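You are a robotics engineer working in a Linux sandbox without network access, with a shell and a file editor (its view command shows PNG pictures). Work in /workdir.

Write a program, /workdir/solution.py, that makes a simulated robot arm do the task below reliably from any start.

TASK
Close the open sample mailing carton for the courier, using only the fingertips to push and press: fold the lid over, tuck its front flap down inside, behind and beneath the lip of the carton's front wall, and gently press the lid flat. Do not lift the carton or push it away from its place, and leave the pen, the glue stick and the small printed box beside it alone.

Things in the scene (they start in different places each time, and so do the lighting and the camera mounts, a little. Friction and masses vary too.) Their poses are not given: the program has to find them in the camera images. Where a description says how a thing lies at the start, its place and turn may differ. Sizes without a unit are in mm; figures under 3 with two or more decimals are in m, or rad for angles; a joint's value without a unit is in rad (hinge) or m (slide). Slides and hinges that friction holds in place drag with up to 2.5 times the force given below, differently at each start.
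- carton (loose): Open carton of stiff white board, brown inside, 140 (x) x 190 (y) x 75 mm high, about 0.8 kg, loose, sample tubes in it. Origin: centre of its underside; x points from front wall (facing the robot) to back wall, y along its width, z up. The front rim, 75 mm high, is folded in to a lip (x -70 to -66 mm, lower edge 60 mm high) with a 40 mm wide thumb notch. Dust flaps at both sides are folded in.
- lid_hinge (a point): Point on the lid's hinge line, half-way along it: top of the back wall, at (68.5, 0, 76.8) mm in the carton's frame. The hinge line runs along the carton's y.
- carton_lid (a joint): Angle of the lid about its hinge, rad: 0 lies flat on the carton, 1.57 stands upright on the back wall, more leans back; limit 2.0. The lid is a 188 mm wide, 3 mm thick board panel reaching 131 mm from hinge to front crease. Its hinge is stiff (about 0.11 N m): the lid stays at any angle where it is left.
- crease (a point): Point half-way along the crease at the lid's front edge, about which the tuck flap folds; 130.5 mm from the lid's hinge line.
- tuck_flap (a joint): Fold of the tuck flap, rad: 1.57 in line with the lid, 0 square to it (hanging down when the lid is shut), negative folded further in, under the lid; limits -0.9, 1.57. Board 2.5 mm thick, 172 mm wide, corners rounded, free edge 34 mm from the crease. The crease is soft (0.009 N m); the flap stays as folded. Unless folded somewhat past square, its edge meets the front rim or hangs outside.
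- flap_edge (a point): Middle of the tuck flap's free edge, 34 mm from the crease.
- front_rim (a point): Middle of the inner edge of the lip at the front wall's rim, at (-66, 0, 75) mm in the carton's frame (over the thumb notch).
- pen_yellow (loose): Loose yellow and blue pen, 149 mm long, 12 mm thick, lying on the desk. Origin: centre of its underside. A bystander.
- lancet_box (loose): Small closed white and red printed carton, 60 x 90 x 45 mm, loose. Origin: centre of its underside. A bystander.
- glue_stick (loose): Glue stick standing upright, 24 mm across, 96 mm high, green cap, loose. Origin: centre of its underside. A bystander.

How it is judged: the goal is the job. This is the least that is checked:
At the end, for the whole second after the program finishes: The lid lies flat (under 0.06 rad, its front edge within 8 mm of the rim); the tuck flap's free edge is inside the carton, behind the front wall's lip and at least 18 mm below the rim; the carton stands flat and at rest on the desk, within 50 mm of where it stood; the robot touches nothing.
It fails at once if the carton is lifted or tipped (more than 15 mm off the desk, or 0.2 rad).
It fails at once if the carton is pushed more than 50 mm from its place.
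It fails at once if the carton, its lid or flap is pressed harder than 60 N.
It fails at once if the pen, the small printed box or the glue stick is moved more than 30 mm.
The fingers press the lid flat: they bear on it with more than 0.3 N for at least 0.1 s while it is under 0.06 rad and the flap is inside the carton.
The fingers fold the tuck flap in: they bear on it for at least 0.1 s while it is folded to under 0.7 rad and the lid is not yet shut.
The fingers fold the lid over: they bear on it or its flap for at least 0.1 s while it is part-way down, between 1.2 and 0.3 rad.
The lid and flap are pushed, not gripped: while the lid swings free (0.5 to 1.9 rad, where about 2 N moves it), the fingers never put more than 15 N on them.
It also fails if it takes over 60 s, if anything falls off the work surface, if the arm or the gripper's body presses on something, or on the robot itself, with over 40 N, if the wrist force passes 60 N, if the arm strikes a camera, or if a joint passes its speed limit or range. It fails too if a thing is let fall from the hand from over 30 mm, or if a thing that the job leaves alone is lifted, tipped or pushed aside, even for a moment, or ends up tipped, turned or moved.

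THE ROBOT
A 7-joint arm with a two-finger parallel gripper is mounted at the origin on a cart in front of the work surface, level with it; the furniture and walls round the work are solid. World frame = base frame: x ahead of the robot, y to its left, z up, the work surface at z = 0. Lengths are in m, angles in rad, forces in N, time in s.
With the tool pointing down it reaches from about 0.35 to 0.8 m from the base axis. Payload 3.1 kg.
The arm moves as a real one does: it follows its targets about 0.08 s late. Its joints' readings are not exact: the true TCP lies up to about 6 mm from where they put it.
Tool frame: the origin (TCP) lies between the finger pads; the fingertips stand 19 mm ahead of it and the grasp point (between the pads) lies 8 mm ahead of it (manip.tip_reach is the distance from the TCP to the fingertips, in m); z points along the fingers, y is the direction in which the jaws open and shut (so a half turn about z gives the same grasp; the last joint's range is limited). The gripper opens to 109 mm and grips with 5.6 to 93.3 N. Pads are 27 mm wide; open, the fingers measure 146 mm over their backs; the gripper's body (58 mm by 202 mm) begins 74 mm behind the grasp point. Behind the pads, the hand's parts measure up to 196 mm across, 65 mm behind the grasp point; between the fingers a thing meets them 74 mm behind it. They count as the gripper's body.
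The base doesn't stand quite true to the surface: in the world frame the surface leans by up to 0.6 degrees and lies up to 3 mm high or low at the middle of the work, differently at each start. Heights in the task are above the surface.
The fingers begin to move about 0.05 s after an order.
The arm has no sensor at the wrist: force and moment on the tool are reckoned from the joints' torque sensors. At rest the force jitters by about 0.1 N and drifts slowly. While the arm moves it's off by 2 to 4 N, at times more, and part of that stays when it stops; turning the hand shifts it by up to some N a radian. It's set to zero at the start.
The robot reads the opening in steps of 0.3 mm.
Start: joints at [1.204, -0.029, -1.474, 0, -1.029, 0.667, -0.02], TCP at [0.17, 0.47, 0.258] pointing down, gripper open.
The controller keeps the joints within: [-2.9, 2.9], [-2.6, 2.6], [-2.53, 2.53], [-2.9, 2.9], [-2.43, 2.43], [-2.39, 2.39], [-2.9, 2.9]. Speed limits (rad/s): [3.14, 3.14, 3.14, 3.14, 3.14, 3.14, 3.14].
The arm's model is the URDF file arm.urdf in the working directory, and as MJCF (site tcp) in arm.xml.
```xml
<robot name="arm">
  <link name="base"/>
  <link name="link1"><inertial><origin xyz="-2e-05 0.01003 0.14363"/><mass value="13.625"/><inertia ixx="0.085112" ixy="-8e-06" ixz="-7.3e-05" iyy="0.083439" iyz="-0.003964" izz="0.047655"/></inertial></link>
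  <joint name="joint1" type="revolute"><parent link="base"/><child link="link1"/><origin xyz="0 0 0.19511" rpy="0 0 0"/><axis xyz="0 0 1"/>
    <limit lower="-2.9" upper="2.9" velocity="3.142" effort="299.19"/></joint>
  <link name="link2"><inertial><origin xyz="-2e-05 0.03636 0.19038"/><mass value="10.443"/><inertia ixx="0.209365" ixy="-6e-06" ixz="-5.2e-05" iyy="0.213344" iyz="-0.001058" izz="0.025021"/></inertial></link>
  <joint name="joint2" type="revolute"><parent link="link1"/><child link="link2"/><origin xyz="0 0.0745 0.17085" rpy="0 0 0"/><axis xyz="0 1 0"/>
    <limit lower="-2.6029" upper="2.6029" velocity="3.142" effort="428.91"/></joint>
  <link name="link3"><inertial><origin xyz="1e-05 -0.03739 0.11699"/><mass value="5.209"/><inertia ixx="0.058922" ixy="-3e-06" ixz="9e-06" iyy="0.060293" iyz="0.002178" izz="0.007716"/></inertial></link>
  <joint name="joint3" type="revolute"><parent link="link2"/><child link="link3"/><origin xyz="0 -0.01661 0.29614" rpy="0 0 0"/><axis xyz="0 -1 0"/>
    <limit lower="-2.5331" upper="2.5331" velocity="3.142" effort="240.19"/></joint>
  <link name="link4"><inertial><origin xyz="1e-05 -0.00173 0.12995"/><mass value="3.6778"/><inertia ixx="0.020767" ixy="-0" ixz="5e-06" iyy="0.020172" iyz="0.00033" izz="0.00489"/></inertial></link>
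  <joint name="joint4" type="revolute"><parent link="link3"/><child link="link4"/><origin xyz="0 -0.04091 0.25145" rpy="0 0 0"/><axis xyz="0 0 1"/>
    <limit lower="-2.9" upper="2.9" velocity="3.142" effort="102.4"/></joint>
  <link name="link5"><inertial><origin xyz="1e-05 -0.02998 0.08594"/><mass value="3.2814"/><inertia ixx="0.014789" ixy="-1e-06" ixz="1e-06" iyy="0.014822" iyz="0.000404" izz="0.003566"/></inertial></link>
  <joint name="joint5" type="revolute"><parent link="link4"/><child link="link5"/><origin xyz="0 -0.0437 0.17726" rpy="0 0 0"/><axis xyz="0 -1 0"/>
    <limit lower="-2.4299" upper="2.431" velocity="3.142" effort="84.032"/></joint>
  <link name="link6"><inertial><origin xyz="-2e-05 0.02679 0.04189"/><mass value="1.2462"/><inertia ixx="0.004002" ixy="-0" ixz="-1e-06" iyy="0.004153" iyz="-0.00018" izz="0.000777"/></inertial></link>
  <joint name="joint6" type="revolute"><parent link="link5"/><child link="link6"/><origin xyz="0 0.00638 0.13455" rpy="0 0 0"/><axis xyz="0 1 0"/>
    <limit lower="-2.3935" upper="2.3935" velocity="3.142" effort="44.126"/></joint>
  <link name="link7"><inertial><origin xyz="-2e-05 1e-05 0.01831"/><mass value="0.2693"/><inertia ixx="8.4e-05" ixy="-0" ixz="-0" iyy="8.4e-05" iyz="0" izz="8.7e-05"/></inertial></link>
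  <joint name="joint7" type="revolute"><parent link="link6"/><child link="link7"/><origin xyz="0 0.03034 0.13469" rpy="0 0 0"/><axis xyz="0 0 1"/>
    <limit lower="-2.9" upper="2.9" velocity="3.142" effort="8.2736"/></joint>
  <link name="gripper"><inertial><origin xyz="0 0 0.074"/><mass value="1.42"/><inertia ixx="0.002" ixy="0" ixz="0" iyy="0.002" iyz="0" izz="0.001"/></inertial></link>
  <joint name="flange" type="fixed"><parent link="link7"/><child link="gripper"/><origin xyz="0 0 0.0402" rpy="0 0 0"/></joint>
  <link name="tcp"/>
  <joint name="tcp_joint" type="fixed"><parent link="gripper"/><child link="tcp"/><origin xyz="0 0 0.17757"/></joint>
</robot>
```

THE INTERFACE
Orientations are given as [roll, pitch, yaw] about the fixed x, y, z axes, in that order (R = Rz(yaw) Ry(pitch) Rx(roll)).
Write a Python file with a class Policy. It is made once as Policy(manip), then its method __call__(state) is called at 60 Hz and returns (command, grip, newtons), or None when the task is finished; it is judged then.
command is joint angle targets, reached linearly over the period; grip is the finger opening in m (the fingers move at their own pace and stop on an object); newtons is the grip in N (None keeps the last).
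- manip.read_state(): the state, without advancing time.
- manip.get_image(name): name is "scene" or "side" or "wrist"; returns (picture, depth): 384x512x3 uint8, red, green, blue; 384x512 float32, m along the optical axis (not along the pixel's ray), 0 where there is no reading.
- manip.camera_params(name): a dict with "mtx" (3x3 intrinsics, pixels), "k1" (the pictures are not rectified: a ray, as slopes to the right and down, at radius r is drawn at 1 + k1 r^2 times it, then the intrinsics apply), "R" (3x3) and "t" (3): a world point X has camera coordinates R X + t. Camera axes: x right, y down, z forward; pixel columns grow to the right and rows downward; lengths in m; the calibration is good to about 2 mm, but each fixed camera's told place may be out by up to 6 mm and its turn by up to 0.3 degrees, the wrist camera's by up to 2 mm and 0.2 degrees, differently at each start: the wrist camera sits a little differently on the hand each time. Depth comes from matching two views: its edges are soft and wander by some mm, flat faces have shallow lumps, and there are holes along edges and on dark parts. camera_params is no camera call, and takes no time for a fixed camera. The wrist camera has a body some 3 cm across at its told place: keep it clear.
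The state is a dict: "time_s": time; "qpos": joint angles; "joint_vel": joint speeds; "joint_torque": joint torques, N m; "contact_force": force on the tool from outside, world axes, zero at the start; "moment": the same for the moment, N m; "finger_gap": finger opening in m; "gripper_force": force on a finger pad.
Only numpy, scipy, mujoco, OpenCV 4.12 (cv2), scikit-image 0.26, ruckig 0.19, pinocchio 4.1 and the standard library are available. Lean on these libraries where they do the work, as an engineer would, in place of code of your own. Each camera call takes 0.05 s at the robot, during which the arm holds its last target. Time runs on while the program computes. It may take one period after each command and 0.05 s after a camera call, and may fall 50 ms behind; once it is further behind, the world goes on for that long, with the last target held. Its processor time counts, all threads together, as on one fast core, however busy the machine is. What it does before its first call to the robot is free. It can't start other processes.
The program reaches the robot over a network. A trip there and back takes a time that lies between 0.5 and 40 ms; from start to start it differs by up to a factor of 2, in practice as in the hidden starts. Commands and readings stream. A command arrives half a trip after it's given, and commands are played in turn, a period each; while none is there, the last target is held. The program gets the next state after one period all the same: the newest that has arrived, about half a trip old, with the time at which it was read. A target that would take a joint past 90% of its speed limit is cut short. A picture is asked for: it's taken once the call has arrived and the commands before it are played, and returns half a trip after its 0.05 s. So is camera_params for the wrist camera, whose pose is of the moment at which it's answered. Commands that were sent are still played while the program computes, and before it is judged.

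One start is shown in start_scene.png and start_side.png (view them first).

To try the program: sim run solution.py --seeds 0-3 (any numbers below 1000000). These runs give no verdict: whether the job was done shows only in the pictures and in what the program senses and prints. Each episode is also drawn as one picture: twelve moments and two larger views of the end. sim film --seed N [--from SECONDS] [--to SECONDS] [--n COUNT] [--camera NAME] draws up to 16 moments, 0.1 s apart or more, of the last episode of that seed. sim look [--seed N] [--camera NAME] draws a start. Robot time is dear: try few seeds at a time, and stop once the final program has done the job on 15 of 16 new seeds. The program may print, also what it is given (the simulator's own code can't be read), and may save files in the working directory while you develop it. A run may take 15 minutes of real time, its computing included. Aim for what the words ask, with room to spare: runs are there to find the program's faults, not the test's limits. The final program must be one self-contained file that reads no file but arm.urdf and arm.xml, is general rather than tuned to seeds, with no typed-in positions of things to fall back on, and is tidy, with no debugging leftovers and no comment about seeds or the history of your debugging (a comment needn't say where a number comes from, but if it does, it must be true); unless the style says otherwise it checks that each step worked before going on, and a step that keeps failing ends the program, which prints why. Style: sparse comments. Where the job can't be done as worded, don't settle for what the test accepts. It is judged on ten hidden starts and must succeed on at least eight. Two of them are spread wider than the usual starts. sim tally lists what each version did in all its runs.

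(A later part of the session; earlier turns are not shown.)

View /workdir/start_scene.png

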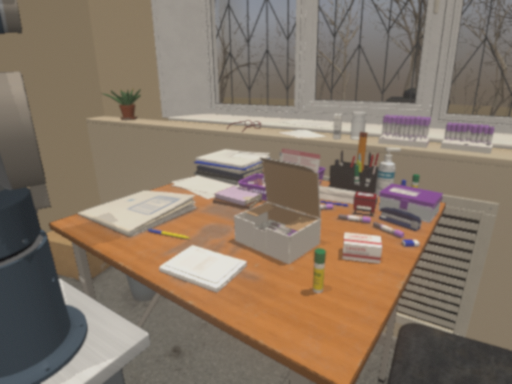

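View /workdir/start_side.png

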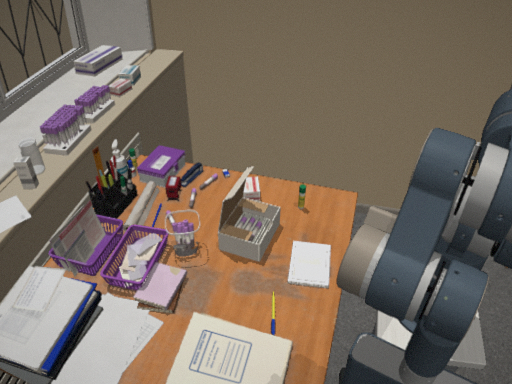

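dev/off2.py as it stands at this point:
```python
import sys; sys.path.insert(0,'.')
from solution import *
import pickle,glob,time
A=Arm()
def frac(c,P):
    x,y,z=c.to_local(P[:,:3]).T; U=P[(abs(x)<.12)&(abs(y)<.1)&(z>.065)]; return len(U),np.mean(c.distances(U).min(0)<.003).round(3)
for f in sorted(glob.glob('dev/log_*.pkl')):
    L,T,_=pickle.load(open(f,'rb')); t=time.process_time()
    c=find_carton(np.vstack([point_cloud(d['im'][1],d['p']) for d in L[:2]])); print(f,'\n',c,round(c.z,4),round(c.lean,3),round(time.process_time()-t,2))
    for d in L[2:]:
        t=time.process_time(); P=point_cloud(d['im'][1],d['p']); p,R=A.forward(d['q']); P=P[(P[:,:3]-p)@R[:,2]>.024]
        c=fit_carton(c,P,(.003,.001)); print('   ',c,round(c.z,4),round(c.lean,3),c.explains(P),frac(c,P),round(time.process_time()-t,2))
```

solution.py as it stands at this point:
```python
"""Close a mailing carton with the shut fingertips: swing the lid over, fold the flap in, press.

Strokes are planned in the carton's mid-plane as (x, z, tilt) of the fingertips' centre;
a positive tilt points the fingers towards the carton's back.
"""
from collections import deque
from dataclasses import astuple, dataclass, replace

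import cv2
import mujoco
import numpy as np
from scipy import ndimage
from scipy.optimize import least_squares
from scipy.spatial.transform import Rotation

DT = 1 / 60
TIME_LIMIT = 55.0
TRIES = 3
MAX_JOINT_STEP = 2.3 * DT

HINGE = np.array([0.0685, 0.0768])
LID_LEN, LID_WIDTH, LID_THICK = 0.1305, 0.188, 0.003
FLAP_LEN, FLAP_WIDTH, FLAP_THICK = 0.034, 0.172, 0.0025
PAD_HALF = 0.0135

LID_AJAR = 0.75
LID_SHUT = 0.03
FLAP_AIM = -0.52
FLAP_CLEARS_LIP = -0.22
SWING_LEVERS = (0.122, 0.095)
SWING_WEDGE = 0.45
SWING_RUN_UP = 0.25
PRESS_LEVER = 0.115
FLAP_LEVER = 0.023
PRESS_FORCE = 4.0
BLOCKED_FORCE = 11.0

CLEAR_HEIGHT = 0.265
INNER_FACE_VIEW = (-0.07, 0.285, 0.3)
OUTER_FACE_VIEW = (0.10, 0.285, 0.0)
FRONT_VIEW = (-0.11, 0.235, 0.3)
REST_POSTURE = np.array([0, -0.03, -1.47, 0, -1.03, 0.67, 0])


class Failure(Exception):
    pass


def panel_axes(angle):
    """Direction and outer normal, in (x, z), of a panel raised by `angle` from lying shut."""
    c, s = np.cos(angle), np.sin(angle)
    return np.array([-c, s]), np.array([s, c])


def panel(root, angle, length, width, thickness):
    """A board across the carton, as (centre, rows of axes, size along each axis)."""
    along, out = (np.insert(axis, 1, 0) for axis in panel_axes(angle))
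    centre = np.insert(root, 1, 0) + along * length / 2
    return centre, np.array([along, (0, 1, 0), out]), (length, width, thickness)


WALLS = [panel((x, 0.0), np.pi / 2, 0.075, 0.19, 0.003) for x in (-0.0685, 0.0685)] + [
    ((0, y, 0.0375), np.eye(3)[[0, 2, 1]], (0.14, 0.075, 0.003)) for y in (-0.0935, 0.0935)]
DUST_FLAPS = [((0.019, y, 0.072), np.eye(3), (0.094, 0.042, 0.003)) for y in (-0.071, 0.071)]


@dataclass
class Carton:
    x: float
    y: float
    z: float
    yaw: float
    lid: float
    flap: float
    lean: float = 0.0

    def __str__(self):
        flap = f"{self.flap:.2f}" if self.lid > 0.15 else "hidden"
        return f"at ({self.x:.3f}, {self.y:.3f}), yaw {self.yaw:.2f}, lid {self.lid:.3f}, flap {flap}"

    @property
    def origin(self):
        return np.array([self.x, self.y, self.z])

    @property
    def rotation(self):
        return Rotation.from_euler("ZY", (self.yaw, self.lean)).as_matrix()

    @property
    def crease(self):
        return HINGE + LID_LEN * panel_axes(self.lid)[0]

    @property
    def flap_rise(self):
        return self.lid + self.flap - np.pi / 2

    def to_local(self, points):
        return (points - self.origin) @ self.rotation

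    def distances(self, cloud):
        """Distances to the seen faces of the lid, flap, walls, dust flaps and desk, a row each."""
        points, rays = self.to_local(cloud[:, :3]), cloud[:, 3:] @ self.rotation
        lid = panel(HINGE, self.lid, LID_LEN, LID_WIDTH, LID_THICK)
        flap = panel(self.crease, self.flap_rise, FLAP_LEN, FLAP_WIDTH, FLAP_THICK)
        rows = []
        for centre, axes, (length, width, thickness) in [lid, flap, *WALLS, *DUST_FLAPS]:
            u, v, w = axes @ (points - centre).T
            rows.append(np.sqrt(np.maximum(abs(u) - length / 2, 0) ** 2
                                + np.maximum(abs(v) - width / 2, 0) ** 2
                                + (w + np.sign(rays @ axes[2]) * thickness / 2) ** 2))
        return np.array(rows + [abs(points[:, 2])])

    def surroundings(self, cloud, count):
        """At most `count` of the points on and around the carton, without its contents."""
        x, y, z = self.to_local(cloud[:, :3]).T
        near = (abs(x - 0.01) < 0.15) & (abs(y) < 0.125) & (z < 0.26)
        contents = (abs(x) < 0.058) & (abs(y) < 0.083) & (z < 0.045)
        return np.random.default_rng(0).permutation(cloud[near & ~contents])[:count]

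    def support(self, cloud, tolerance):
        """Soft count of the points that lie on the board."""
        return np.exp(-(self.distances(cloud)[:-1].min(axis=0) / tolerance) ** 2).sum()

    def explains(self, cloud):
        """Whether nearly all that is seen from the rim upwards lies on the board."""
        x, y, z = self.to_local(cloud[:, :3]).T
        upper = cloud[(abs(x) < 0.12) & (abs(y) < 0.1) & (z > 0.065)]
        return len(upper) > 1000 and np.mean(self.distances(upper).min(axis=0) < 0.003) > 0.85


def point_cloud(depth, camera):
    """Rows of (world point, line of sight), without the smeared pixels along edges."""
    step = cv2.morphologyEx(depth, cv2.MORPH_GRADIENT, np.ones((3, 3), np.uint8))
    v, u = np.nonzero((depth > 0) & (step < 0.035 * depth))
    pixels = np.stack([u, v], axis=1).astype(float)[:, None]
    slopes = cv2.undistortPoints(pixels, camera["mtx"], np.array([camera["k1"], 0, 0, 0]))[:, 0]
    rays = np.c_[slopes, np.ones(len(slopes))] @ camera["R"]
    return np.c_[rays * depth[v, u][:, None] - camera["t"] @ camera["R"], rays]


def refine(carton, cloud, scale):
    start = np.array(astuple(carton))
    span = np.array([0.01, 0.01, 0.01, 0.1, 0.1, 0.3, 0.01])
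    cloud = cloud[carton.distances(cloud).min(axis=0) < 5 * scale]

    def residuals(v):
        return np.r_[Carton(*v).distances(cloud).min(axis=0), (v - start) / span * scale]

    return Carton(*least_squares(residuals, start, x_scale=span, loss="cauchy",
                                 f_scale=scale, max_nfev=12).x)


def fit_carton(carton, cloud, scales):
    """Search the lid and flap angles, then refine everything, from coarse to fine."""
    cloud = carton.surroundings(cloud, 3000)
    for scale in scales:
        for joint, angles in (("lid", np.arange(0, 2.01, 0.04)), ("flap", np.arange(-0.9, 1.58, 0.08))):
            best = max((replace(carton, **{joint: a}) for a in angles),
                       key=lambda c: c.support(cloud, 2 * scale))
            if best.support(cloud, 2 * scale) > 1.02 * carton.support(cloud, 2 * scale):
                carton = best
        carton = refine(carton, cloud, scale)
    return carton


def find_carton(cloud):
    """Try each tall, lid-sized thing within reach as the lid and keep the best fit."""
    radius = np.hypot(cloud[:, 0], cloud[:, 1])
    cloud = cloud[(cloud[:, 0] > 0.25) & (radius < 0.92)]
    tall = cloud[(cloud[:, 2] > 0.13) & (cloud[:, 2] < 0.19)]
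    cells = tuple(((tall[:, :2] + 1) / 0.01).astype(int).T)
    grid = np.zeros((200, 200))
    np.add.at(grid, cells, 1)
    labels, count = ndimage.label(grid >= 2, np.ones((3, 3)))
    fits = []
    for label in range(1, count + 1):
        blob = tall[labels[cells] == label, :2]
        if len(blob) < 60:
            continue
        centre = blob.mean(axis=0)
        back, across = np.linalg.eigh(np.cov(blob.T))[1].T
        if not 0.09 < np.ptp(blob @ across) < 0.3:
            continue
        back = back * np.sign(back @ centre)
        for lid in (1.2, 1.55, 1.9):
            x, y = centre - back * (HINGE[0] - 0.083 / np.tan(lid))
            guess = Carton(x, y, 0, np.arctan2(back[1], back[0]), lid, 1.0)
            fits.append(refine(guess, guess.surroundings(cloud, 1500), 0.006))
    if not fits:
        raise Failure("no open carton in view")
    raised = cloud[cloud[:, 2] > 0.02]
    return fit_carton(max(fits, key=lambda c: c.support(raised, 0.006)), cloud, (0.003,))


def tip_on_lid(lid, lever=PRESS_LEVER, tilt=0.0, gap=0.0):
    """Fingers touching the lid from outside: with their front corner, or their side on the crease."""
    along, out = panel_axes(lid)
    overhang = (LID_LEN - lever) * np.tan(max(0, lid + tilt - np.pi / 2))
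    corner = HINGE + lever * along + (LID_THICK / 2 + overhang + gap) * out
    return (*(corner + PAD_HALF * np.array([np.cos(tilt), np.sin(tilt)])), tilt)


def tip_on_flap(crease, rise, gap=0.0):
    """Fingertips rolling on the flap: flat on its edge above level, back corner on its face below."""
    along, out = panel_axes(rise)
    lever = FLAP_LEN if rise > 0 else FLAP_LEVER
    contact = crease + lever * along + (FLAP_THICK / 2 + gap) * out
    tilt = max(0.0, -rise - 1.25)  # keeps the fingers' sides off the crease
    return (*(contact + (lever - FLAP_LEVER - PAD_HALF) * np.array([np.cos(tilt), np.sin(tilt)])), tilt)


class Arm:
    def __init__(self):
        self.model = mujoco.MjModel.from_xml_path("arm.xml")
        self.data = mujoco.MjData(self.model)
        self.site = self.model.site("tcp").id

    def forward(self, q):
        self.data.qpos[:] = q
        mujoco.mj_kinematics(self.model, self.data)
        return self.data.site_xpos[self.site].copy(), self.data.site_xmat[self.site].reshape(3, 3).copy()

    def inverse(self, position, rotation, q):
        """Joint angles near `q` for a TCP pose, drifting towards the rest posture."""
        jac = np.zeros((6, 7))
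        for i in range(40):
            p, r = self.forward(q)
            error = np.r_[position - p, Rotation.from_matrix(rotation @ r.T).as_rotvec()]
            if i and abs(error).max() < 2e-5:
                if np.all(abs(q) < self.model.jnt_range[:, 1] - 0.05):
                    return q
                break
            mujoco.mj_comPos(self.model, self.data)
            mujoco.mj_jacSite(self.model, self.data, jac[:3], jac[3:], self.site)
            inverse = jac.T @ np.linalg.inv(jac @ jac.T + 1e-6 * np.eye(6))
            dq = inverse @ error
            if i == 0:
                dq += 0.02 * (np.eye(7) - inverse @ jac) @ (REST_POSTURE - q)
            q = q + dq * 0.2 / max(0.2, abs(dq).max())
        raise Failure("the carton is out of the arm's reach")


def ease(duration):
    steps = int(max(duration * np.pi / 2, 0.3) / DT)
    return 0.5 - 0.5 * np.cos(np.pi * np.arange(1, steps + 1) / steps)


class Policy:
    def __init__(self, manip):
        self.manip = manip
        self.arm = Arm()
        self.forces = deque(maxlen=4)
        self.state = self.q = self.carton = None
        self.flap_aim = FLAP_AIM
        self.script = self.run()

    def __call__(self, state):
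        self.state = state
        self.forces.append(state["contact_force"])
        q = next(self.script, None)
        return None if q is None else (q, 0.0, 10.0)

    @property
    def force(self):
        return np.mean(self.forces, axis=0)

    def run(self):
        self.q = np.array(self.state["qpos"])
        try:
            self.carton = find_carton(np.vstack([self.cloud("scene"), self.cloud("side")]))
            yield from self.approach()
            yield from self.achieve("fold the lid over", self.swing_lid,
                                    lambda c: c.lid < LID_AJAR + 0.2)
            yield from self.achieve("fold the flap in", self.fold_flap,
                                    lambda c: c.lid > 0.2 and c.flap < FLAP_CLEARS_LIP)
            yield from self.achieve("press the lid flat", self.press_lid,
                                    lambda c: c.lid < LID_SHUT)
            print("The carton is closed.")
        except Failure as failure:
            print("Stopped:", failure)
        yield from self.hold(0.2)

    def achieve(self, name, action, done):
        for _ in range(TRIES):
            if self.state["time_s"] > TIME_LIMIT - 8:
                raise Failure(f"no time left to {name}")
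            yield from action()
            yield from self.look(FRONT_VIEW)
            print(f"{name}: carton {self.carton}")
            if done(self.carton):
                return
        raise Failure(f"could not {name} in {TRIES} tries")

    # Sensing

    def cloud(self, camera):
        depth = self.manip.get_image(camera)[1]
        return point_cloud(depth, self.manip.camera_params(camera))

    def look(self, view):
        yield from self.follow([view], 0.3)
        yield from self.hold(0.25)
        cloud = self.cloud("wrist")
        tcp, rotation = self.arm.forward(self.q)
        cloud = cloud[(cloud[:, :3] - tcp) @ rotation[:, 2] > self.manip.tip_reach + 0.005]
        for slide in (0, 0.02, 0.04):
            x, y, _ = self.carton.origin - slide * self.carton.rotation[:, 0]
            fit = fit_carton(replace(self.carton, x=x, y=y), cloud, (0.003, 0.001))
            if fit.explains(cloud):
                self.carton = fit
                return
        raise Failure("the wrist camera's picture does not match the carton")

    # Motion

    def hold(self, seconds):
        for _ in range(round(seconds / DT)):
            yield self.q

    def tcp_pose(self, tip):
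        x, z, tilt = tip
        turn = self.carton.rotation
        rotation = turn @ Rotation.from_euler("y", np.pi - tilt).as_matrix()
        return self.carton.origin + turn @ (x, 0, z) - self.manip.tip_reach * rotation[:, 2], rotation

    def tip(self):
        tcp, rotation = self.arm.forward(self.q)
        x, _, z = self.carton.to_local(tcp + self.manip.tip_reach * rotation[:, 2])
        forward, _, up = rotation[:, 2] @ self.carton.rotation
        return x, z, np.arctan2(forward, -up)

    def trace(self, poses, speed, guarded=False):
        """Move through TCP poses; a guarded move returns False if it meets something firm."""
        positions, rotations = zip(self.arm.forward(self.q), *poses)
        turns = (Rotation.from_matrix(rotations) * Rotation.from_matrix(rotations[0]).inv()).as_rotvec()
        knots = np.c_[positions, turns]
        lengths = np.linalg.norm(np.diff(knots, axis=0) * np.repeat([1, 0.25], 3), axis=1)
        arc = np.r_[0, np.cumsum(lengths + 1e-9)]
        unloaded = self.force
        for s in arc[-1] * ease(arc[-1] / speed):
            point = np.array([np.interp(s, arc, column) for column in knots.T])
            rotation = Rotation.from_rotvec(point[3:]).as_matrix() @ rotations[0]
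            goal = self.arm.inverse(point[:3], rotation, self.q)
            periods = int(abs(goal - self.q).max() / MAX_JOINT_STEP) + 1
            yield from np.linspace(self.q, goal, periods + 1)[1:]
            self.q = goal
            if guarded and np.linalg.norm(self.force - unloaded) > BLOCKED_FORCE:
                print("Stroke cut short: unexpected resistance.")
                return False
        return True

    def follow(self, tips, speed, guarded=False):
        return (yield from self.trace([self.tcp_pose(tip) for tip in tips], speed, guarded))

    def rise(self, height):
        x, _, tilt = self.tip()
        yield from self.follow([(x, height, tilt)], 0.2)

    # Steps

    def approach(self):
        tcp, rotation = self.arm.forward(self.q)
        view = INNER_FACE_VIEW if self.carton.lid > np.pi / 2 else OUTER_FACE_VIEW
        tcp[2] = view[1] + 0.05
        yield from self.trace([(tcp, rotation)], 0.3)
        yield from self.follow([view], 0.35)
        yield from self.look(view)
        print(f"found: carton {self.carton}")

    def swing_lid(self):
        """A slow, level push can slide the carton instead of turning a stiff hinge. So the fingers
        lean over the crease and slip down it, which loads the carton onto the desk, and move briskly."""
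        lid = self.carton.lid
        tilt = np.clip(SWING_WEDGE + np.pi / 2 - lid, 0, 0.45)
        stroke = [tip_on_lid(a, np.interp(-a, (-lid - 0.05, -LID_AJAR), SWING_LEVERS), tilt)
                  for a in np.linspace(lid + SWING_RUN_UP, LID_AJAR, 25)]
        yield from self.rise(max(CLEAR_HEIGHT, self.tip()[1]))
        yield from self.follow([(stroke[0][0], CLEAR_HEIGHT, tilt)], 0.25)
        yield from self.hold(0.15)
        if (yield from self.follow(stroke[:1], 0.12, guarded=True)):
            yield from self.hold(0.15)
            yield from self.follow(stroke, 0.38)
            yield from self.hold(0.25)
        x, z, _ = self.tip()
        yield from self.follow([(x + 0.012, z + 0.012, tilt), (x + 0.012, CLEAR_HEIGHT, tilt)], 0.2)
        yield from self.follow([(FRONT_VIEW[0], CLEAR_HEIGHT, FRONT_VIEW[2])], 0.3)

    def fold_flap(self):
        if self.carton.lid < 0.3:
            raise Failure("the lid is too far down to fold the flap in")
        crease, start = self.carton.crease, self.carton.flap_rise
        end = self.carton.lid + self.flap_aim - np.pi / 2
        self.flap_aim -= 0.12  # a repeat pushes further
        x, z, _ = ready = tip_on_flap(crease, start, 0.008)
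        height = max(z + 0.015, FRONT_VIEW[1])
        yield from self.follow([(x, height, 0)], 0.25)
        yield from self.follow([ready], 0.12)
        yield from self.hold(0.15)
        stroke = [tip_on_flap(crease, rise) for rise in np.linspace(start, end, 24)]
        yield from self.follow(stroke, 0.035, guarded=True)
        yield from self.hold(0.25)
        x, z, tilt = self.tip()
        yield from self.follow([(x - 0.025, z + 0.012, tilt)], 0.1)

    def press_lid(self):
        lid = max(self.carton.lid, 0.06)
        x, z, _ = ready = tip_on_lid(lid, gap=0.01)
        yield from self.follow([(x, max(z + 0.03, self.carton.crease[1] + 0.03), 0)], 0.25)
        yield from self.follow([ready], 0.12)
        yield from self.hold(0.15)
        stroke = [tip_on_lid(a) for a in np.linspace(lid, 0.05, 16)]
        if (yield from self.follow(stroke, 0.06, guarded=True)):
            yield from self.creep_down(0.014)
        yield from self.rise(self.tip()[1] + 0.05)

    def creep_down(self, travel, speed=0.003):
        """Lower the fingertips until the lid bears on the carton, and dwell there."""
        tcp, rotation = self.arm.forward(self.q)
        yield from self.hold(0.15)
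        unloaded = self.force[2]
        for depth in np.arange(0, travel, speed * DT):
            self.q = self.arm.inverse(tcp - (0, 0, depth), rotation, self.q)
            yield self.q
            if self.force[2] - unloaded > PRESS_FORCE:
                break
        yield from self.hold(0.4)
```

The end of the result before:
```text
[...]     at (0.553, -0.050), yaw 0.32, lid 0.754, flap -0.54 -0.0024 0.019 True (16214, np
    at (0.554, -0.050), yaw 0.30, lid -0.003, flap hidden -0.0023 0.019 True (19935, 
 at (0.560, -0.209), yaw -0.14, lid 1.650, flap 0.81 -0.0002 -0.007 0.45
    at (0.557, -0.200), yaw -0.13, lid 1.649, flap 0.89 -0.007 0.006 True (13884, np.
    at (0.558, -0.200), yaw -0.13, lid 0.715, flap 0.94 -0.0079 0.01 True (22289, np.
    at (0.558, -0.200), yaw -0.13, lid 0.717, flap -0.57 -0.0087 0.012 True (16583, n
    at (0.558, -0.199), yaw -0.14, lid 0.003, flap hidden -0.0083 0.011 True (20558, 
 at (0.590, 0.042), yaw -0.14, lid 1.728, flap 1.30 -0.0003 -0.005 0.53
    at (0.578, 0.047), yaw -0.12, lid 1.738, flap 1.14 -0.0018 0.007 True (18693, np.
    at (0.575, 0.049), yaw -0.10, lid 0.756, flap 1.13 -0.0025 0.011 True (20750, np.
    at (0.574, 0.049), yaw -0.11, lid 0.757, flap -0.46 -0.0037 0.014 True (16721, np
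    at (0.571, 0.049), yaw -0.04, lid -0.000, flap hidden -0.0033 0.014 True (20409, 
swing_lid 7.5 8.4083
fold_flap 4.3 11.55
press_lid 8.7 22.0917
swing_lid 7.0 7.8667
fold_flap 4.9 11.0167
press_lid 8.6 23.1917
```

```bash
cd /workdir; python3 - <<'E'
s=open('solution.py').read()
def rp(a,b):
    global s
    assert s.count(a)==1,a
    s=s.replace(a,b)
rp('''        flap = f"{self.flap:.2f}" if self.lid > 0.15 else "hidden"
        return f"at ({self.x:.3f}, {self.y:.3f}), yaw {self.yaw:.2f}, lid {self.lid:.3f}, flap {flap}"
''','''        text = f"at ({self.x:.3f}, {self.y:.3f}), lid {self.lid:.3f}"
        return text + (f", flap {self.flap:.2f}, yaw {self.yaw:.2f}" if self.lid > 0.15 else "")
''')
rp("FLAP_AIM = -0.52","FLAP_AIM = -0.48")
rp('''        end = self.carton.lid + self.flap_aim - np.pi / 2
''','''        # The aim becomes the next look's first guess: a flap folded far under the lid can't be seen.
        self.carton = replace(self.carton, flap=self.flap_aim)
        end = self.carton.flap_rise
''')
open('solution.py','w').write(s)
E
sim run solution.py --seeds 200-203
```

```text
seed 200: ran (25.76 s, 1.07 s of it while the program computed)
  peaks (forces smoothed over 0.04 s; joint_speed as a share of its limit): {'wrist_N': 8.12, 'joint_speed': 0.49}
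  printed:
    found: carton at (0.567, -0.082), lid 1.594, flap 0.95, yaw -0.21
    fold the lid over: carton at (0.568, -0.082), lid 0.719, flap 0.99, yaw -0.21
    fold the flap in: carton at (0.568, -0.081), lid 0.721, flap -0.50, yaw -0.21
    press the lid flat: carton at (0.570, -0.079), lid -0.000
    The carton is closed.
seed 201: ran (25.92 s, 1.07 s of it while the program computed)
  peaks (forces smoothed over 0.04 s; joint_speed as a share of its limit): {'wrist_N': 6.98, 'joint_speed': 0.39}
  printed:
    found: carton at (0.585, -0.219), lid 1.645, flap 0.93, yaw 0.08
    fold the lid over: carton at (0.584, -0.219), lid 0.720, flap 0.98, yaw 0.06
    fold the flap in: carton at (0.584, -0.219), lid 0.722, flap -0.47, yaw 0.06
    press the lid flat: carton at (0.582, -0.220), lid 0.000
    The carton is closed.
seed 202: ran (25.55 s, 1.08 s of it while the program computed)
  peaks (forces smoothed over 0.04 s; joint_speed as a share of its limit): {'wrist_N': 8.18, 'joint_speed': 0.5}
  printed:
    found: carton at (0.556, -0.144), lid 1.320, flap 0.83, yaw 0.01
    fold the lid over: carton at (0.557, -0.144), lid 0.706, flap 0.99, yaw 0.01
    fold the flap in: carton at (0.556, -0.143), lid 0.707, flap -0.42, yaw 0.01
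    press the lid flat: carton at (0.554, -0.145), lid 0.000
    The carton is closed.
seed 203: ran (25.26 s, 1.09 s of it while the program computed)
  peaks (forces smoothed over 0.04 s; joint_speed as a share of its limit): {'wrist_N': 10.26, 'joint_speed': 0.52}
  printed:
    found: carton at (0.542, -0.192), lid 1.464, flap -17.78, yaw -0.18
    fold the lid over: carton at (0.546, -0.189), lid 0.705, flap 1.22, yaw -0.17
    fold the flap in: carton at (0.545, -0.189), lid 0.706, flap -0.48, yaw -0.17
    press the lid flat: carton at (0.546, -0.188), lid 0.004
    The carton is closed.
seed 200 drawn, picture: /workdir/pics/film_23_200.png
seed 201 drawn, picture: /workdir/pics/film_23_201.png
seed 202 drawn, picture: /workdir/pics/film_23_202.png
seed 203 drawn, picture: /workdir/pics/film_23_203.png
4 run
```

```bash
cd /workdir; python3 - <<'E'
s=open('solution.py').read()
i=s.index("def refine("); j=s.index("def fit_carton")
s=s[:i]+'''def refine(carton, cloud, scale):
    """Robust local fit, weakly tied to the first guess and kept within a few spans of it."""
    start = np.array(astuple(carton))
    span = np.array([0.01, 0.01, 0.01, 0.1, 0.1, 0.2, 0.01])
    cloud = cloud[carton.distances(cloud).min(axis=0) < 5 * scale]

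    def residuals(step):
        return np.r_[Carton(*(start + span * step)).distances(cloud).min(axis=0), step * scale]

    step = least_squares(residuals, np.zeros(7), bounds=(-3, 3), loss="cauchy",
                         f_scale=scale, max_nfev=12).x
    return Carton(*(start + span * step))


'''+s[j:]
open('solution.py','w').write(s)
E
export OMP_NUM_THREADS=1; python3 dev/off2.py | grep -v dev/ | sed 's/np.float64//'
```

```text
 at (0.556, -0.054), lid 1.709, flap 1.40, yaw -0.33 0.0033 0.003 0.58
    at (0.552, -0.046), lid 1.710, flap 1.23, yaw -0.32 0.0038 0.007 True (15581, (0.998)) 0.44
    at (0.554, -0.046), lid 0.724, flap 1.23, yaw -0.33 0.0025 0.009 True (20294, (1.0)) 0.41
    at (0.553, -0.047), lid 0.726, flap -0.28, yaw -0.33 0.0014 0.011 True (17892, (1.0)) 0.42
    at (0.553, -0.046), lid -0.000 0.0014 0.01 True (20220, (1.0)) 0.41
 at (0.562, -0.061), lid 1.440, flap 0.99, yaw 0.31 -0.001 0.018 0.52
    at (0.555, -0.052), lid 1.438, flap 0.90, yaw 0.32 -0.0002 0.022 True (9220, (0.997)) 0.41
 at (0.554, -0.155), lid 1.355, flap 0.92, yaw 0.06 -0.0035 -0.023 0.54
    at (0.544, -0.149), lid 1.339, flap 0.91, yaw 0.07 -0.0037 0.005 True (9015, (0.998)) 0.4
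 at (0.575, -0.157), lid 1.603, flap 1.17, yaw -0.28 -0.0026 -0.005 0.42
    at (0.567, -0.157), lid 1.602, flap 1.08, yaw -0.28 -0.0027 0.013 True (10277, (0.997)) 0.41
    at (0.569, -0.157), lid 0.706, flap 1.10, yaw -0.28 -0.0043 0.009 True (21341, (1.0)) 0.4
    at (0.568, -0.157), lid 0.706, flap -0.42, yaw -0.28 -0.0053 0.011 True (17530, (1.0)) 0.42
    at (0.569, -0.157), lid 0.001 -0.0051 0.01 True (20302, (1.0)) 0.49
 at (0.580, -0.108), lid 1.588, flap 0.99, yaw -0.30 -0.0007 0.005 0.6
    at (0.574, -0.105), lid 1.599, flap 0.86, yaw -0.27 0.0006 0.015 True (11333, (0.998)) 0.45
    at (0.576, -0.103), lid 0.713, flap 0.86, yaw -0.27 -0.0009 0.013 True (21441, (1.0)) 0.42
    at (0.575, -0.104), lid 0.714, flap -0.46, yaw -0.27 -0.0021 0.015 True (17023, (1.0)) 0.37
    at (0.576, -0.103), lid 0.002 -0.0018 0.015 True (20448, (0.999)) 0.4
 at (0.554, -0.155), lid 1.355, flap 0.92, yaw 0.06 -0.0035 -0.023 0.46
    at (0.543, -0.153), lid 1.355, flap 0.94, yaw 0.07 -0.0011 0.002 True (7464, (1.0)) 0.38
    at (0.545, -0.149), lid 0.754, flap 0.90, yaw 0.06 -0.0051 0.0 True (21091, (1.0)) 0.36
    at (0.544, -0.148), lid 0.755, flap -0.50, yaw 0.07 -0.0061 0.002 True (16631, (1.0)) 0.36
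    at (0.546, -0.150), lid 0.002 -0.0057 0.001 True (20582, (0.999)) 0.54
 at (0.562, -0.061), lid 1.440, flap 0.99, yaw 0.31 -0.001 0.018 0.46
    at (0.556, -0.057), lid 1.462, flap 0.87, yaw 0.33 0.0023 0.016 True (9061, (1.0)) 0.49
    at (0.555, -0.052), lid 0.751, flap 0.88, yaw 0.32 -0.0016 0.018 True (20661, (1.0)) 0.42
    at (0.554, -0.050), lid 0.753, flap -0.52, yaw 0.32 -0.0025 0.02 True (16215, (0.999)) 0.34
    at (0.553, -0.048), lid -0.002 -0.0023 0.019 True (19935, (0.996)) 0.44
 at (0.560, -0.209), lid 1.650, flap 0.81, yaw -0.14 -0.0002 -0.007 0.52
    at (0.557, -0.200), lid 1.649, flap 0.89, yaw -0.13 -0.007 0.006 True (13884, (0.999)) 0.33
    at (0.558, -0.200), lid 0.715, flap 0.94, yaw -0.13 -0.0079 0.01 True (22289, (1.0)) 0.3
    at (0.558, -0.200), lid 0.717, flap -0.57, yaw -0.13 -0.0087 0.012 True (16583, (0.999)) 0.37
    at (0.558, -0.199), lid 0.003 -0.0083 0.011 True (20558, (1.0)) 0.54
 at (0.590, 0.042), lid 1.730, flap 1.28, yaw -0.14 -0.0003 -0.006 0.45
    at (0.578, 0.046), lid 1.738, flap 1.14, yaw -0.12 -0.0016 0.007 True (18689, (0.998)) 0.41
    at (0.575, 0.049), lid 0.756, flap 1.13, yaw -0.10 -0.0025 0.012 True (20750, (1.0)) 0.3
    at (0.574, 0.048), lid 0.758, flap -0.46, yaw -0.11 -0.0036 0.014 True (16721, (0.999)) 0.3
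    at (0.571, 0.049), lid -0.000 -0.0033 0.014 True (20409, (0.991)) 0.45
```

```bash
cd /workdir; sim run solution.py --seeds 300-303 | grep -v drawn; sim run solution.py --seeds 304-307 | grep -v drawn
```

```text
seed 300: ran (25.57 s, 1.08 s of it while the program computed)
  peaks (forces smoothed over 0.04 s; joint_speed as a share of its limit): {'wrist_N': 7.71, 'joint_speed': 0.48}
  printed:
    found: carton at (0.543, 0.006), lid 1.679, flap 1.17, yaw -0.16
    fold the lid over: carton at (0.537, 0.010), lid 0.786, flap 1.13, yaw -0.16
    fold the flap in: carton at (0.536, 0.010), lid 0.793, flap -0.47, yaw -0.16
    press the lid flat: carton at (0.535, 0.007), lid 0.001
    The carton is closed.
seed 301: ran (25.67 s, 1.12 s of it while the program computed)
  peaks (forces smoothed over 0.04 s; joint_speed as a share of its limit): {'wrist_N': 7.5, 'joint_speed': 0.38}
  printed:
    found: carton at (0.551, -0.104), lid 1.746, flap 1.11, yaw 0.31
    fold the lid over: carton at (0.551, -0.103), lid 0.712, flap 1.13, yaw 0.30
    fold the flap in: carton at (0.551, -0.103), lid 0.714, flap -0.47, yaw 0.30
    press the lid flat: carton at (0.547, -0.104), lid 0.003
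    The carton is closed.
seed 302: ran (24.9 s, 1.09 s of it while the program computed)
  peaks (forces smoothed over 0.04 s; joint_speed as a share of its limit): {'wrist_N': 7.12, 'joint_speed': 0.51}
  printed:
    found: carton at (0.584, -0.041), lid 1.403, flap 0.70, yaw 0.05
    fold the lid over: carton at (0.584, -0.039), lid 0.702, flap 0.78, yaw 0.05
    fold the flap in: carton at (0.584, -0.039), lid 0.702, flap -0.40, yaw 0.05
    press the lid flat: carton at (0.584, -0.038), lid 0.001
    The carton is closed.
seed 303: ran (25.53 s, 1.14 s of it while the program computed)
  peaks (forces smoothed over 0.04 s; joint_speed as a share of its limit): {'wrist_N': 7.47, 'joint_speed': 0.51}
  printed:
    found: carton at (0.579, -0.131), lid 1.372, flap 0.91, yaw -0.02
    fold the lid over: carton at (0.581, -0.128), lid 0.704, flap 0.96, yaw -0.01
    fold the flap in: carton at (0.580, -0.127), lid 0.705, flap -0.50, yaw -0.01
    press the lid flat: carton at (0.581, -0.128), lid 0.002
    The carton is closed.
4 run
seed 304: ran (25.26 s, 1.12 s of it while the program computed)
  peaks (forces smoothed over 0.04 s; joint_speed as a share of its limit): {'wrist_N': 6.85, 'joint_speed': 0.46}
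  printed:
    found: carton at (0.556, -0.131), lid 1.411, flap 1.16, yaw 0.10
    fold the lid over: carton at (0.558, -0.125), lid 0.713, flap 1.17, yaw 0.09
    fold the flap in: carton at (0.558, -0.124), lid 0.714, flap -0.54, yaw 0.09
    press the lid flat: carton at (0.557, -0.124), lid 0.002
    The carton is closed.
seed 305: ran (24.4 s, 1.12 s of it while the program computed)
  peaks (forces smoothed over 0.04 s; joint_speed as a share of its limit): {'wrist_N': 7.49, 'joint_speed': 0.5}
  printed:
    found: carton at (0.519, 0.018), lid 1.344, flap 1.26, yaw 0.05
    fold the lid over: carton at (0.522, 0.020), lid 0.700, flap 1.06, yaw 0.04
    fold the flap in: carton at (0.521, 0.021), lid 0.702, flap -0.49, yaw 0.05
    press the lid flat: carton at (0.521, 0.021), lid 0.001
    The carton is closed.
seed 306: ran (26.67 s, 1.16 s of it while the program computed)
  peaks (forces smoothed over 0.04 s; joint_speed as a share of its limit): {'wrist_N': 7.95, 'joint_speed': 0.38}
  printed:
    found: carton at (0.531, -0.173), lid 1.783, flap 1.19, yaw 0.26
    fold the lid over: carton at (0.533, -0.172), lid 0.713, flap 1.13, yaw 0.25
    fold the flap in: carton at (0.533, -0.171), lid 0.716, flap -0.46, yaw 0.25
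    press the lid flat: carton at (0.531, -0.170), lid 0.002
    The carton is closed.
seed 307: ran (24.54 s, 1.15 s of it while the program computed)
  peaks (forces smoothed over 0.04 s; joint_speed as a share of its limit): {'wrist_N': 7.11, 'joint_speed': 0.47}
  printed:
    found: carton at (0.547, -0.105), lid 1.366, flap 0.90, yaw 0.12
    fold the lid over: carton at (0.549, -0.100), lid 0.705, flap 0.89, yaw 0.11
    fold the flap in: carton at (0.549, -0.099), lid 0.705, flap -0.51, yaw 0.11
    press the lid flat: carton at (0.548, -0.099), lid 0.004
    The carton is closed.
4 run
```

```bash
cd /workdir; sim run solution.py --seeds 308-311 | grep -v drawn; sim run solution.py --seeds 312-315 | grep -v drawn; sim tally; python3 - <<'E'
import cv2,glob,numpy as np
T=[]
for s in range(300,316):
    I=cv2.imread(glob.glob(f'pics/film_*_{s}.png')[0]); a=I[675+40:675+300,150:500]; b=I[675+150:675+410,700:1050]
    T.append(cv2.resize(np.hstack([a,b]),(525,195)))
cv2.imwrite('dev/o.png',np.vstack([np.hstack(T[i:i+4]) for i in range(0,16,4)]))
E
sim film --seed 300 --from 7.6 --to 9.1 --n 16 --camera side
```

View /workdir/dev/o.png

```text
seed 308: ran (25.93 s, 1.13 s of it while the program computed)
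  peaks (forces smoothed over 0.04 s; joint_speed as a share of its limit): {'wrist_N': 7.34, 'joint_speed': 0.5}
  printed:
    found: carton at (0.557, -0.094), lid 1.357, flap 1.28, yaw -0.11
    fold the lid over: carton at (0.558, -0.090), lid 0.723, flap 1.22, yaw -0.11
    fold the flap in: carton at (0.558, -0.089), lid 0.722, flap -0.53, yaw -0.11
    press the lid flat: carton at (0.559, -0.089), lid 0.001
    The carton is closed.
seed 309: ran (25.08 s, 1.31 s of it while the program computed)
  peaks (forces smoothed over 0.04 s; joint_speed as a share of its limit): {'wrist_N': 8.03, 'joint_speed': 0.51}
  printed:
    found: carton at (0.559, -0.120), lid 1.426, flap 1.26, yaw 0.09
    fold the lid over: carton at (0.561, -0.116), lid 0.717, flap 1.07, yaw 0.08
    fold the flap in: carton at (0.560, -0.115), lid 0.717, flap -0.53, yaw 0.08
    press the lid flat: carton at (0.559, -0.114), lid 0.004
    The carton is closed.
seed 310: ran (25.52 s, 1.14 s of it while the program computed)
  peaks (forces smoothed over 0.04 s; joint_speed as a share of its limit): {'wrist_N': 8.08, 'joint_speed': 0.49}
  printed:
    found: carton at (0.579, -0.132), lid 1.436, flap 0.67, yaw 0.14
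    fold the lid over: carton at (0.579, -0.129), lid 0.738, flap 0.78, yaw 0.15
    fold the flap in: carton at (0.578, -0.128), lid 0.740, flap -0.50, yaw 0.14
    press the lid flat: carton at (0.578, -0.131), lid 0.001
    The carton is closed.
seed 311: ran (25.66 s, 1.23 s of it while the program computed)
  peaks (forces smoothed over 0.04 s; joint_speed as a share of its limit): {'wrist_N': 7.77, 'joint_speed': 0.47}
  printed:
    found: carton at (0.541, -0.176), lid 1.374, flap 1.12, yaw 0.15
    fold the lid over: carton at (0.543, -0.170), lid 0.700, flap 1.17, yaw 0.15
    fold the flap in: carton at (0.542, -0.171), lid 0.702, flap -0.51, yaw 0.15
    press the lid flat: carton at (0.543, -0.170), lid 0.002
    The carton is closed.
4 run
seed 312: ran (26.31 s, 1.15 s of it while the program computed)
  peaks (forces smoothed over 0.04 s; joint_speed as a share of its limit): {'wrist_N': 7.45, 'joint_speed': 0.47}
  printed:
    found: carton at (0.585, -0.202), lid 1.586, flap 0.73, yaw -0.32
    fold the lid over: carton at (0.586, -0.200), lid 0.716, flap 0.79, yaw -0.31
    fold the flap in: carton at (0.585, -0.200), lid 0.717, flap -0.45, yaw -0.31
    press the lid flat: carton at (0.586, -0.202), lid 0.003
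    The carton is closed.
seed 313: ran (24.86 s, 1.12 s of it while the program computed)
  peaks (forces smoothed over 0.04 s; joint_speed as a share of its limit): {'wrist_N': 7.78, 'joint_speed': 0.49}
  printed:
    found: carton at (0.549, -0.026), lid 1.617, flap 0.80, yaw -0.05
    fold the lid over: carton at (0.550, -0.025), lid 0.731, flap 0.86, yaw -0.05
    fold the flap in: carton at (0.549, -0.025), lid 0.731, flap -0.53, yaw -0.05
    press the lid flat: carton at (0.550, -0.025), lid 0.006
    The carton is closed.
seed 314: ran (25.61 s, 1.42 s of it while the program computed)
  peaks (forces smoothed over 0.04 s; joint_speed as a share of its limit): {'wrist_N': 7.09, 'joint_speed': 0.47}
  printed:
    found: carton at (0.541, -0.191), lid 1.370, flap 0.76, yaw 0.06
    fold the lid over: carton at (0.543, -0.186), lid 0.706, flap 0.81, yaw 0.06
    fold the flap in: carton at (0.543, -0.186), lid 0.705, flap -0.46, yaw 0.06
    press the lid flat: carton at (0.543, -0.184), lid 0.004
    The carton is closed.
seed 315: ran (25.65 s, 0.88 s of it while the program computed)
  peaks (forces smoothed over 0.04 s; joint_speed as a share of its limit): {'wrist_N': 8.94, 'joint_speed': 0.45}
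  printed:
    found: carton at (0.547, -0.048), lid 1.796, flap 1.08, yaw 0.18
    fold the lid over: carton at (0.545, -0.049), lid 0.752, flap 1.10, yaw 0.16
    fold the flap in: carton at (0.544, -0.048), lid 0.751, flap -0.45, yaw 0.17
    press the lid flat: carton at (0.540, -0.048), lid 0.001
    The carton is closed.
4 run
version 1, dev/cap.py: 3 runs, on seeds 0-2; peak wrist force 1 N, highest fall 0 mm, largest shift of a thing to be left alone 0 mm
version 2, dev/p1.py: 1 runs, on seeds 0; peak wrist force 6 N, highest fall 0 mm, largest shift of a thing to be left alone 0 mm
version 3, dev/logged.py: 1 runs, on seeds 0; peak wrist force 7 N, highest fall 0 mm, largest shift of a thing to be left alone 0 mm
version 4, dev/logged.py: 4 runs, on seeds 1-4; peak wrist force 7 N, highest fall 0 mm, largest shift of a thing to be left alone 0 mm
version 5, dev/logged.py: 2 runs, on seeds 1,3; peak wrist force 7 N, highest fall 0 mm, largest shift of a thing to be left alone 0 mm
version 6, solution.py: 4 runs, on seeds 100-103; peak wrist force 9 N, highest fall 0 mm, largest shift of a thing to be left alone 87 mm
version 7, dev/exp.py: 2 runs, on seeds 100,103; peak wrist force 7 N, highest fall 0 mm, largest shift of a thing to be left alone 15 mm
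version 8, dev/logged.py: 2 runs, on seeds 100,102; peak wrist force 9 N, highest fall 0 mm, largest shift of a thing to be left alone 6 mm
version 9, solution.py: 4 runs, on seeds 200-203; peak wrist force 10 N, highest fall 0 mm, largest shift of a thing to be left alone 4 mm
version 10, solution.py as it stands: 16 runs, on seeds 300-315; peak wrist force 9 N, highest fall 0 mm, largest shift of a thing to be left alone 9 mm
picture: /workdir/pics/part_2_300.png
```

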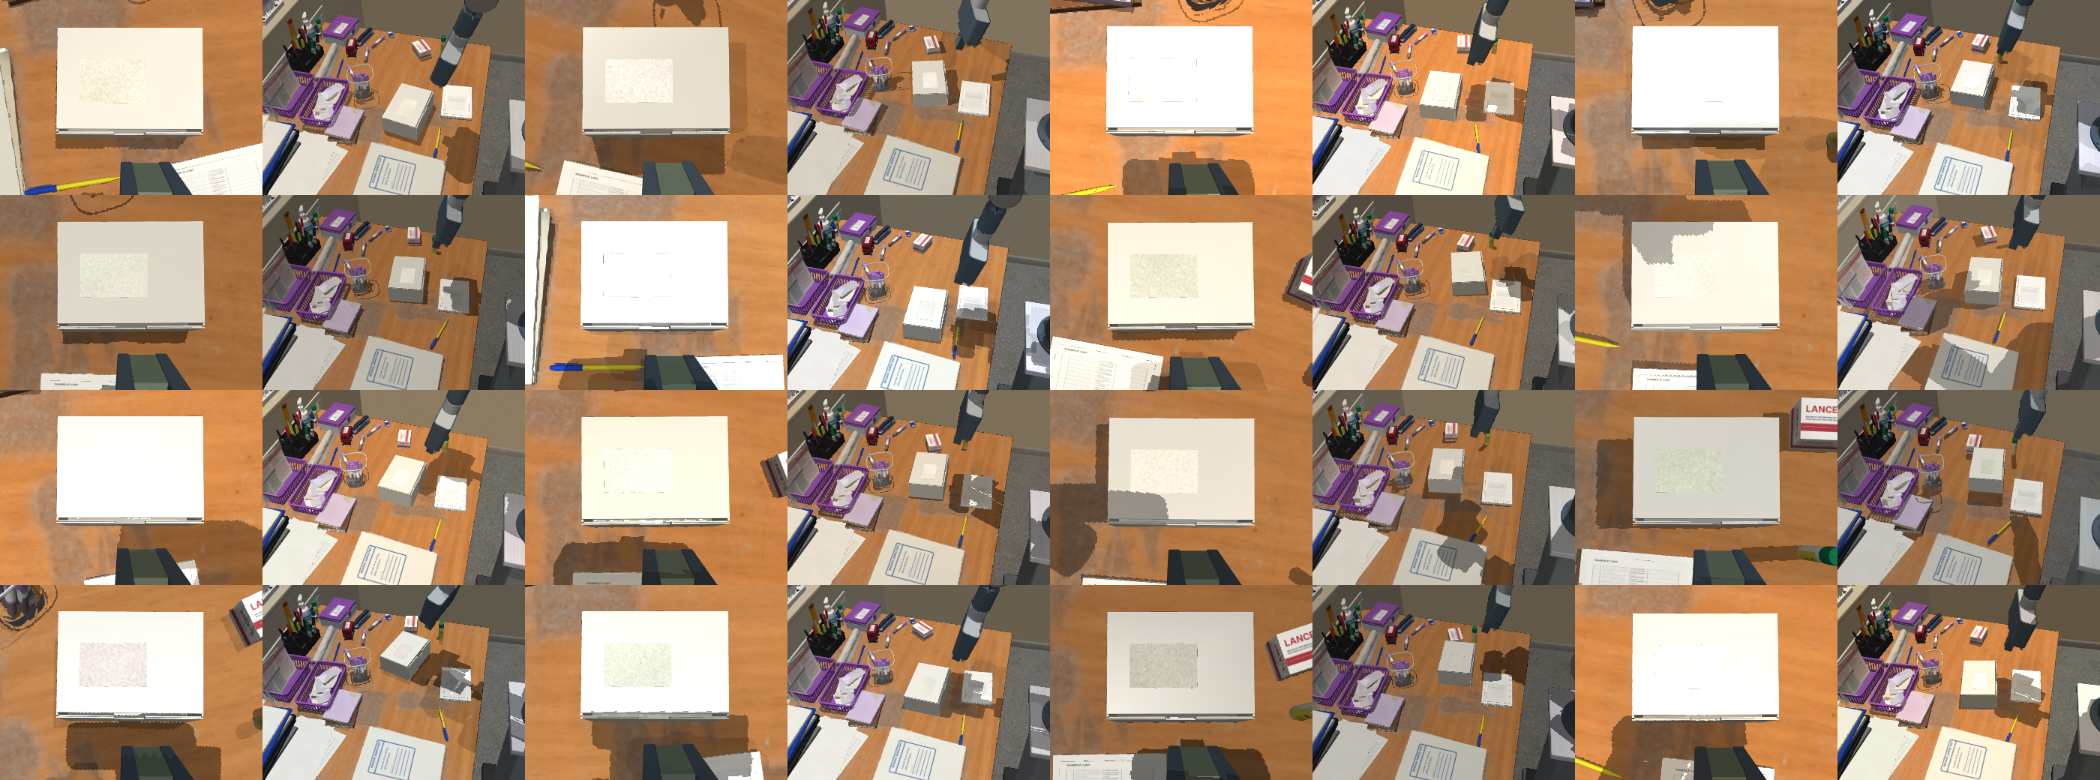

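View /workdir/pics/part_2_300.png

```bash
cd /workdir; sed -n 1,75p solution.py; grep -n '#\|open(\|pickle\|seed' solution.py; wc -l solution.py
```

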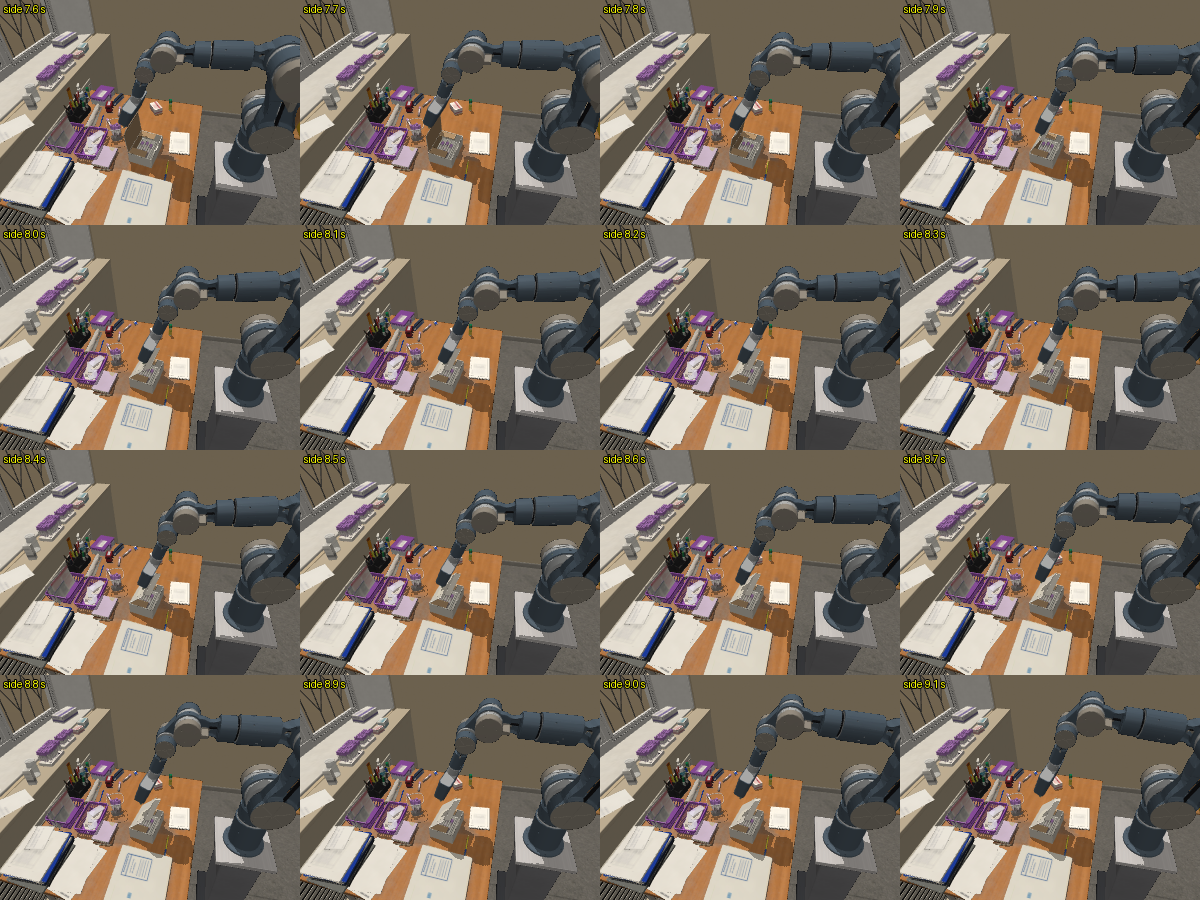

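```text
"""Close a mailing carton with the shut fingertips: swing the lid over, fold the flap in, press.

Strokes are planned in the carton's mid-plane as (x, z, tilt) of the fingertips' centre;
a positive tilt points the fingers towards the carton's back.
"""
from collections import deque
from dataclasses import astuple, dataclass, replace

import cv2
import mujoco
import numpy as np
from scipy import ndimage
from scipy.optimize import least_squares
from scipy.spatial.transform import Rotation

DT = 1 / 60
TIME_LIMIT = 55.0
TRIES = 3
MAX_JOINT_STEP = 2.3 * DT

HINGE = np.array([0.0685, 0.0768])
LID_LEN, LID_WIDTH, LID_THICK = 0.1305, 0.188, 0.003
FLAP_LEN, FLAP_WIDTH, FLAP_THICK = 0.034, 0.172, 0.0025
PAD_HALF = 0.0135

LID_AJAR = 0.75
LID_SHUT = 0.03
FLAP_AIM = -0.48
FLAP_CLEARS_LIP = -0.22
SWING_LEVERS = (0.122, 0.095)
SWING_WEDGE = 0.45
SWING_RUN_UP = 0.25
PRESS_LEVER = 0.115
FLAP_LEVER = 0.023
PRESS_FORCE = 4.0
BLOCKED_FORCE = 11.0

CLEAR_HEIGHT = 0.265
INNER_FACE_VIEW = (-0.07, 0.285, 0.3)
OUTER_FACE_VIEW = (0.10, 0.285, 0.0)
FRONT_VIEW = (-0.11, 0.235, 0.3)
REST_POSTURE = np.array([0, -0.03, -1.47, 0, -1.03, 0.67, 0])


class Failure(Exception):
    pass


def panel_axes(angle):
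    """Direction and outer normal, in (x, z), of a panel raised by `angle` from lying shut."""
    c, s = np.cos(angle), np.sin(angle)
    return np.array([-c, s]), np.array([s, c])


def panel(root, angle, length, width, thickness):
    """A board across the carton, as (centre, rows of axes, size along each axis)."""
    along, out = (np.insert(axis, 1, 0) for axis in panel_axes(angle))
    centre = np.insert(root, 1, 0) + along * length / 2
    return centre, np.array([along, (0, 1, 0), out]), (length, width, thickness)


WALLS = [panel((x, 0.0), np.pi / 2, 0.075, 0.19, 0.003) for x in (-0.0685, 0.0685)] + [
    ((0, y, 0.0375), np.eye(3)[[0, 2, 1]], (0.14, 0.075, 0.003)) for y in (-0.0935, 0.0935)]
DUST_FLAPS = [((0.019, y, 0.072), np.eye(3), (0.094, 0.042, 0.003)) for y in (-0.071, 0.071)]


@dataclass
class Carton:
    x: float
    y: float
    z: float
    yaw: float
    lid: float
    flap: float
    lean: float = 0.0
210:    tilt = max(0.0, -rise - 1.25)  # keeps the fingers' sides off the crease
296:    # Sensing
316:    # Motion
361:    # Steps
394:        # The aim becomes the next look's first guess: a flap folded far under the lid can't be seen.
397:        self.flap_aim -= 0.12  # a repeat pushes further
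430 solution.py
```

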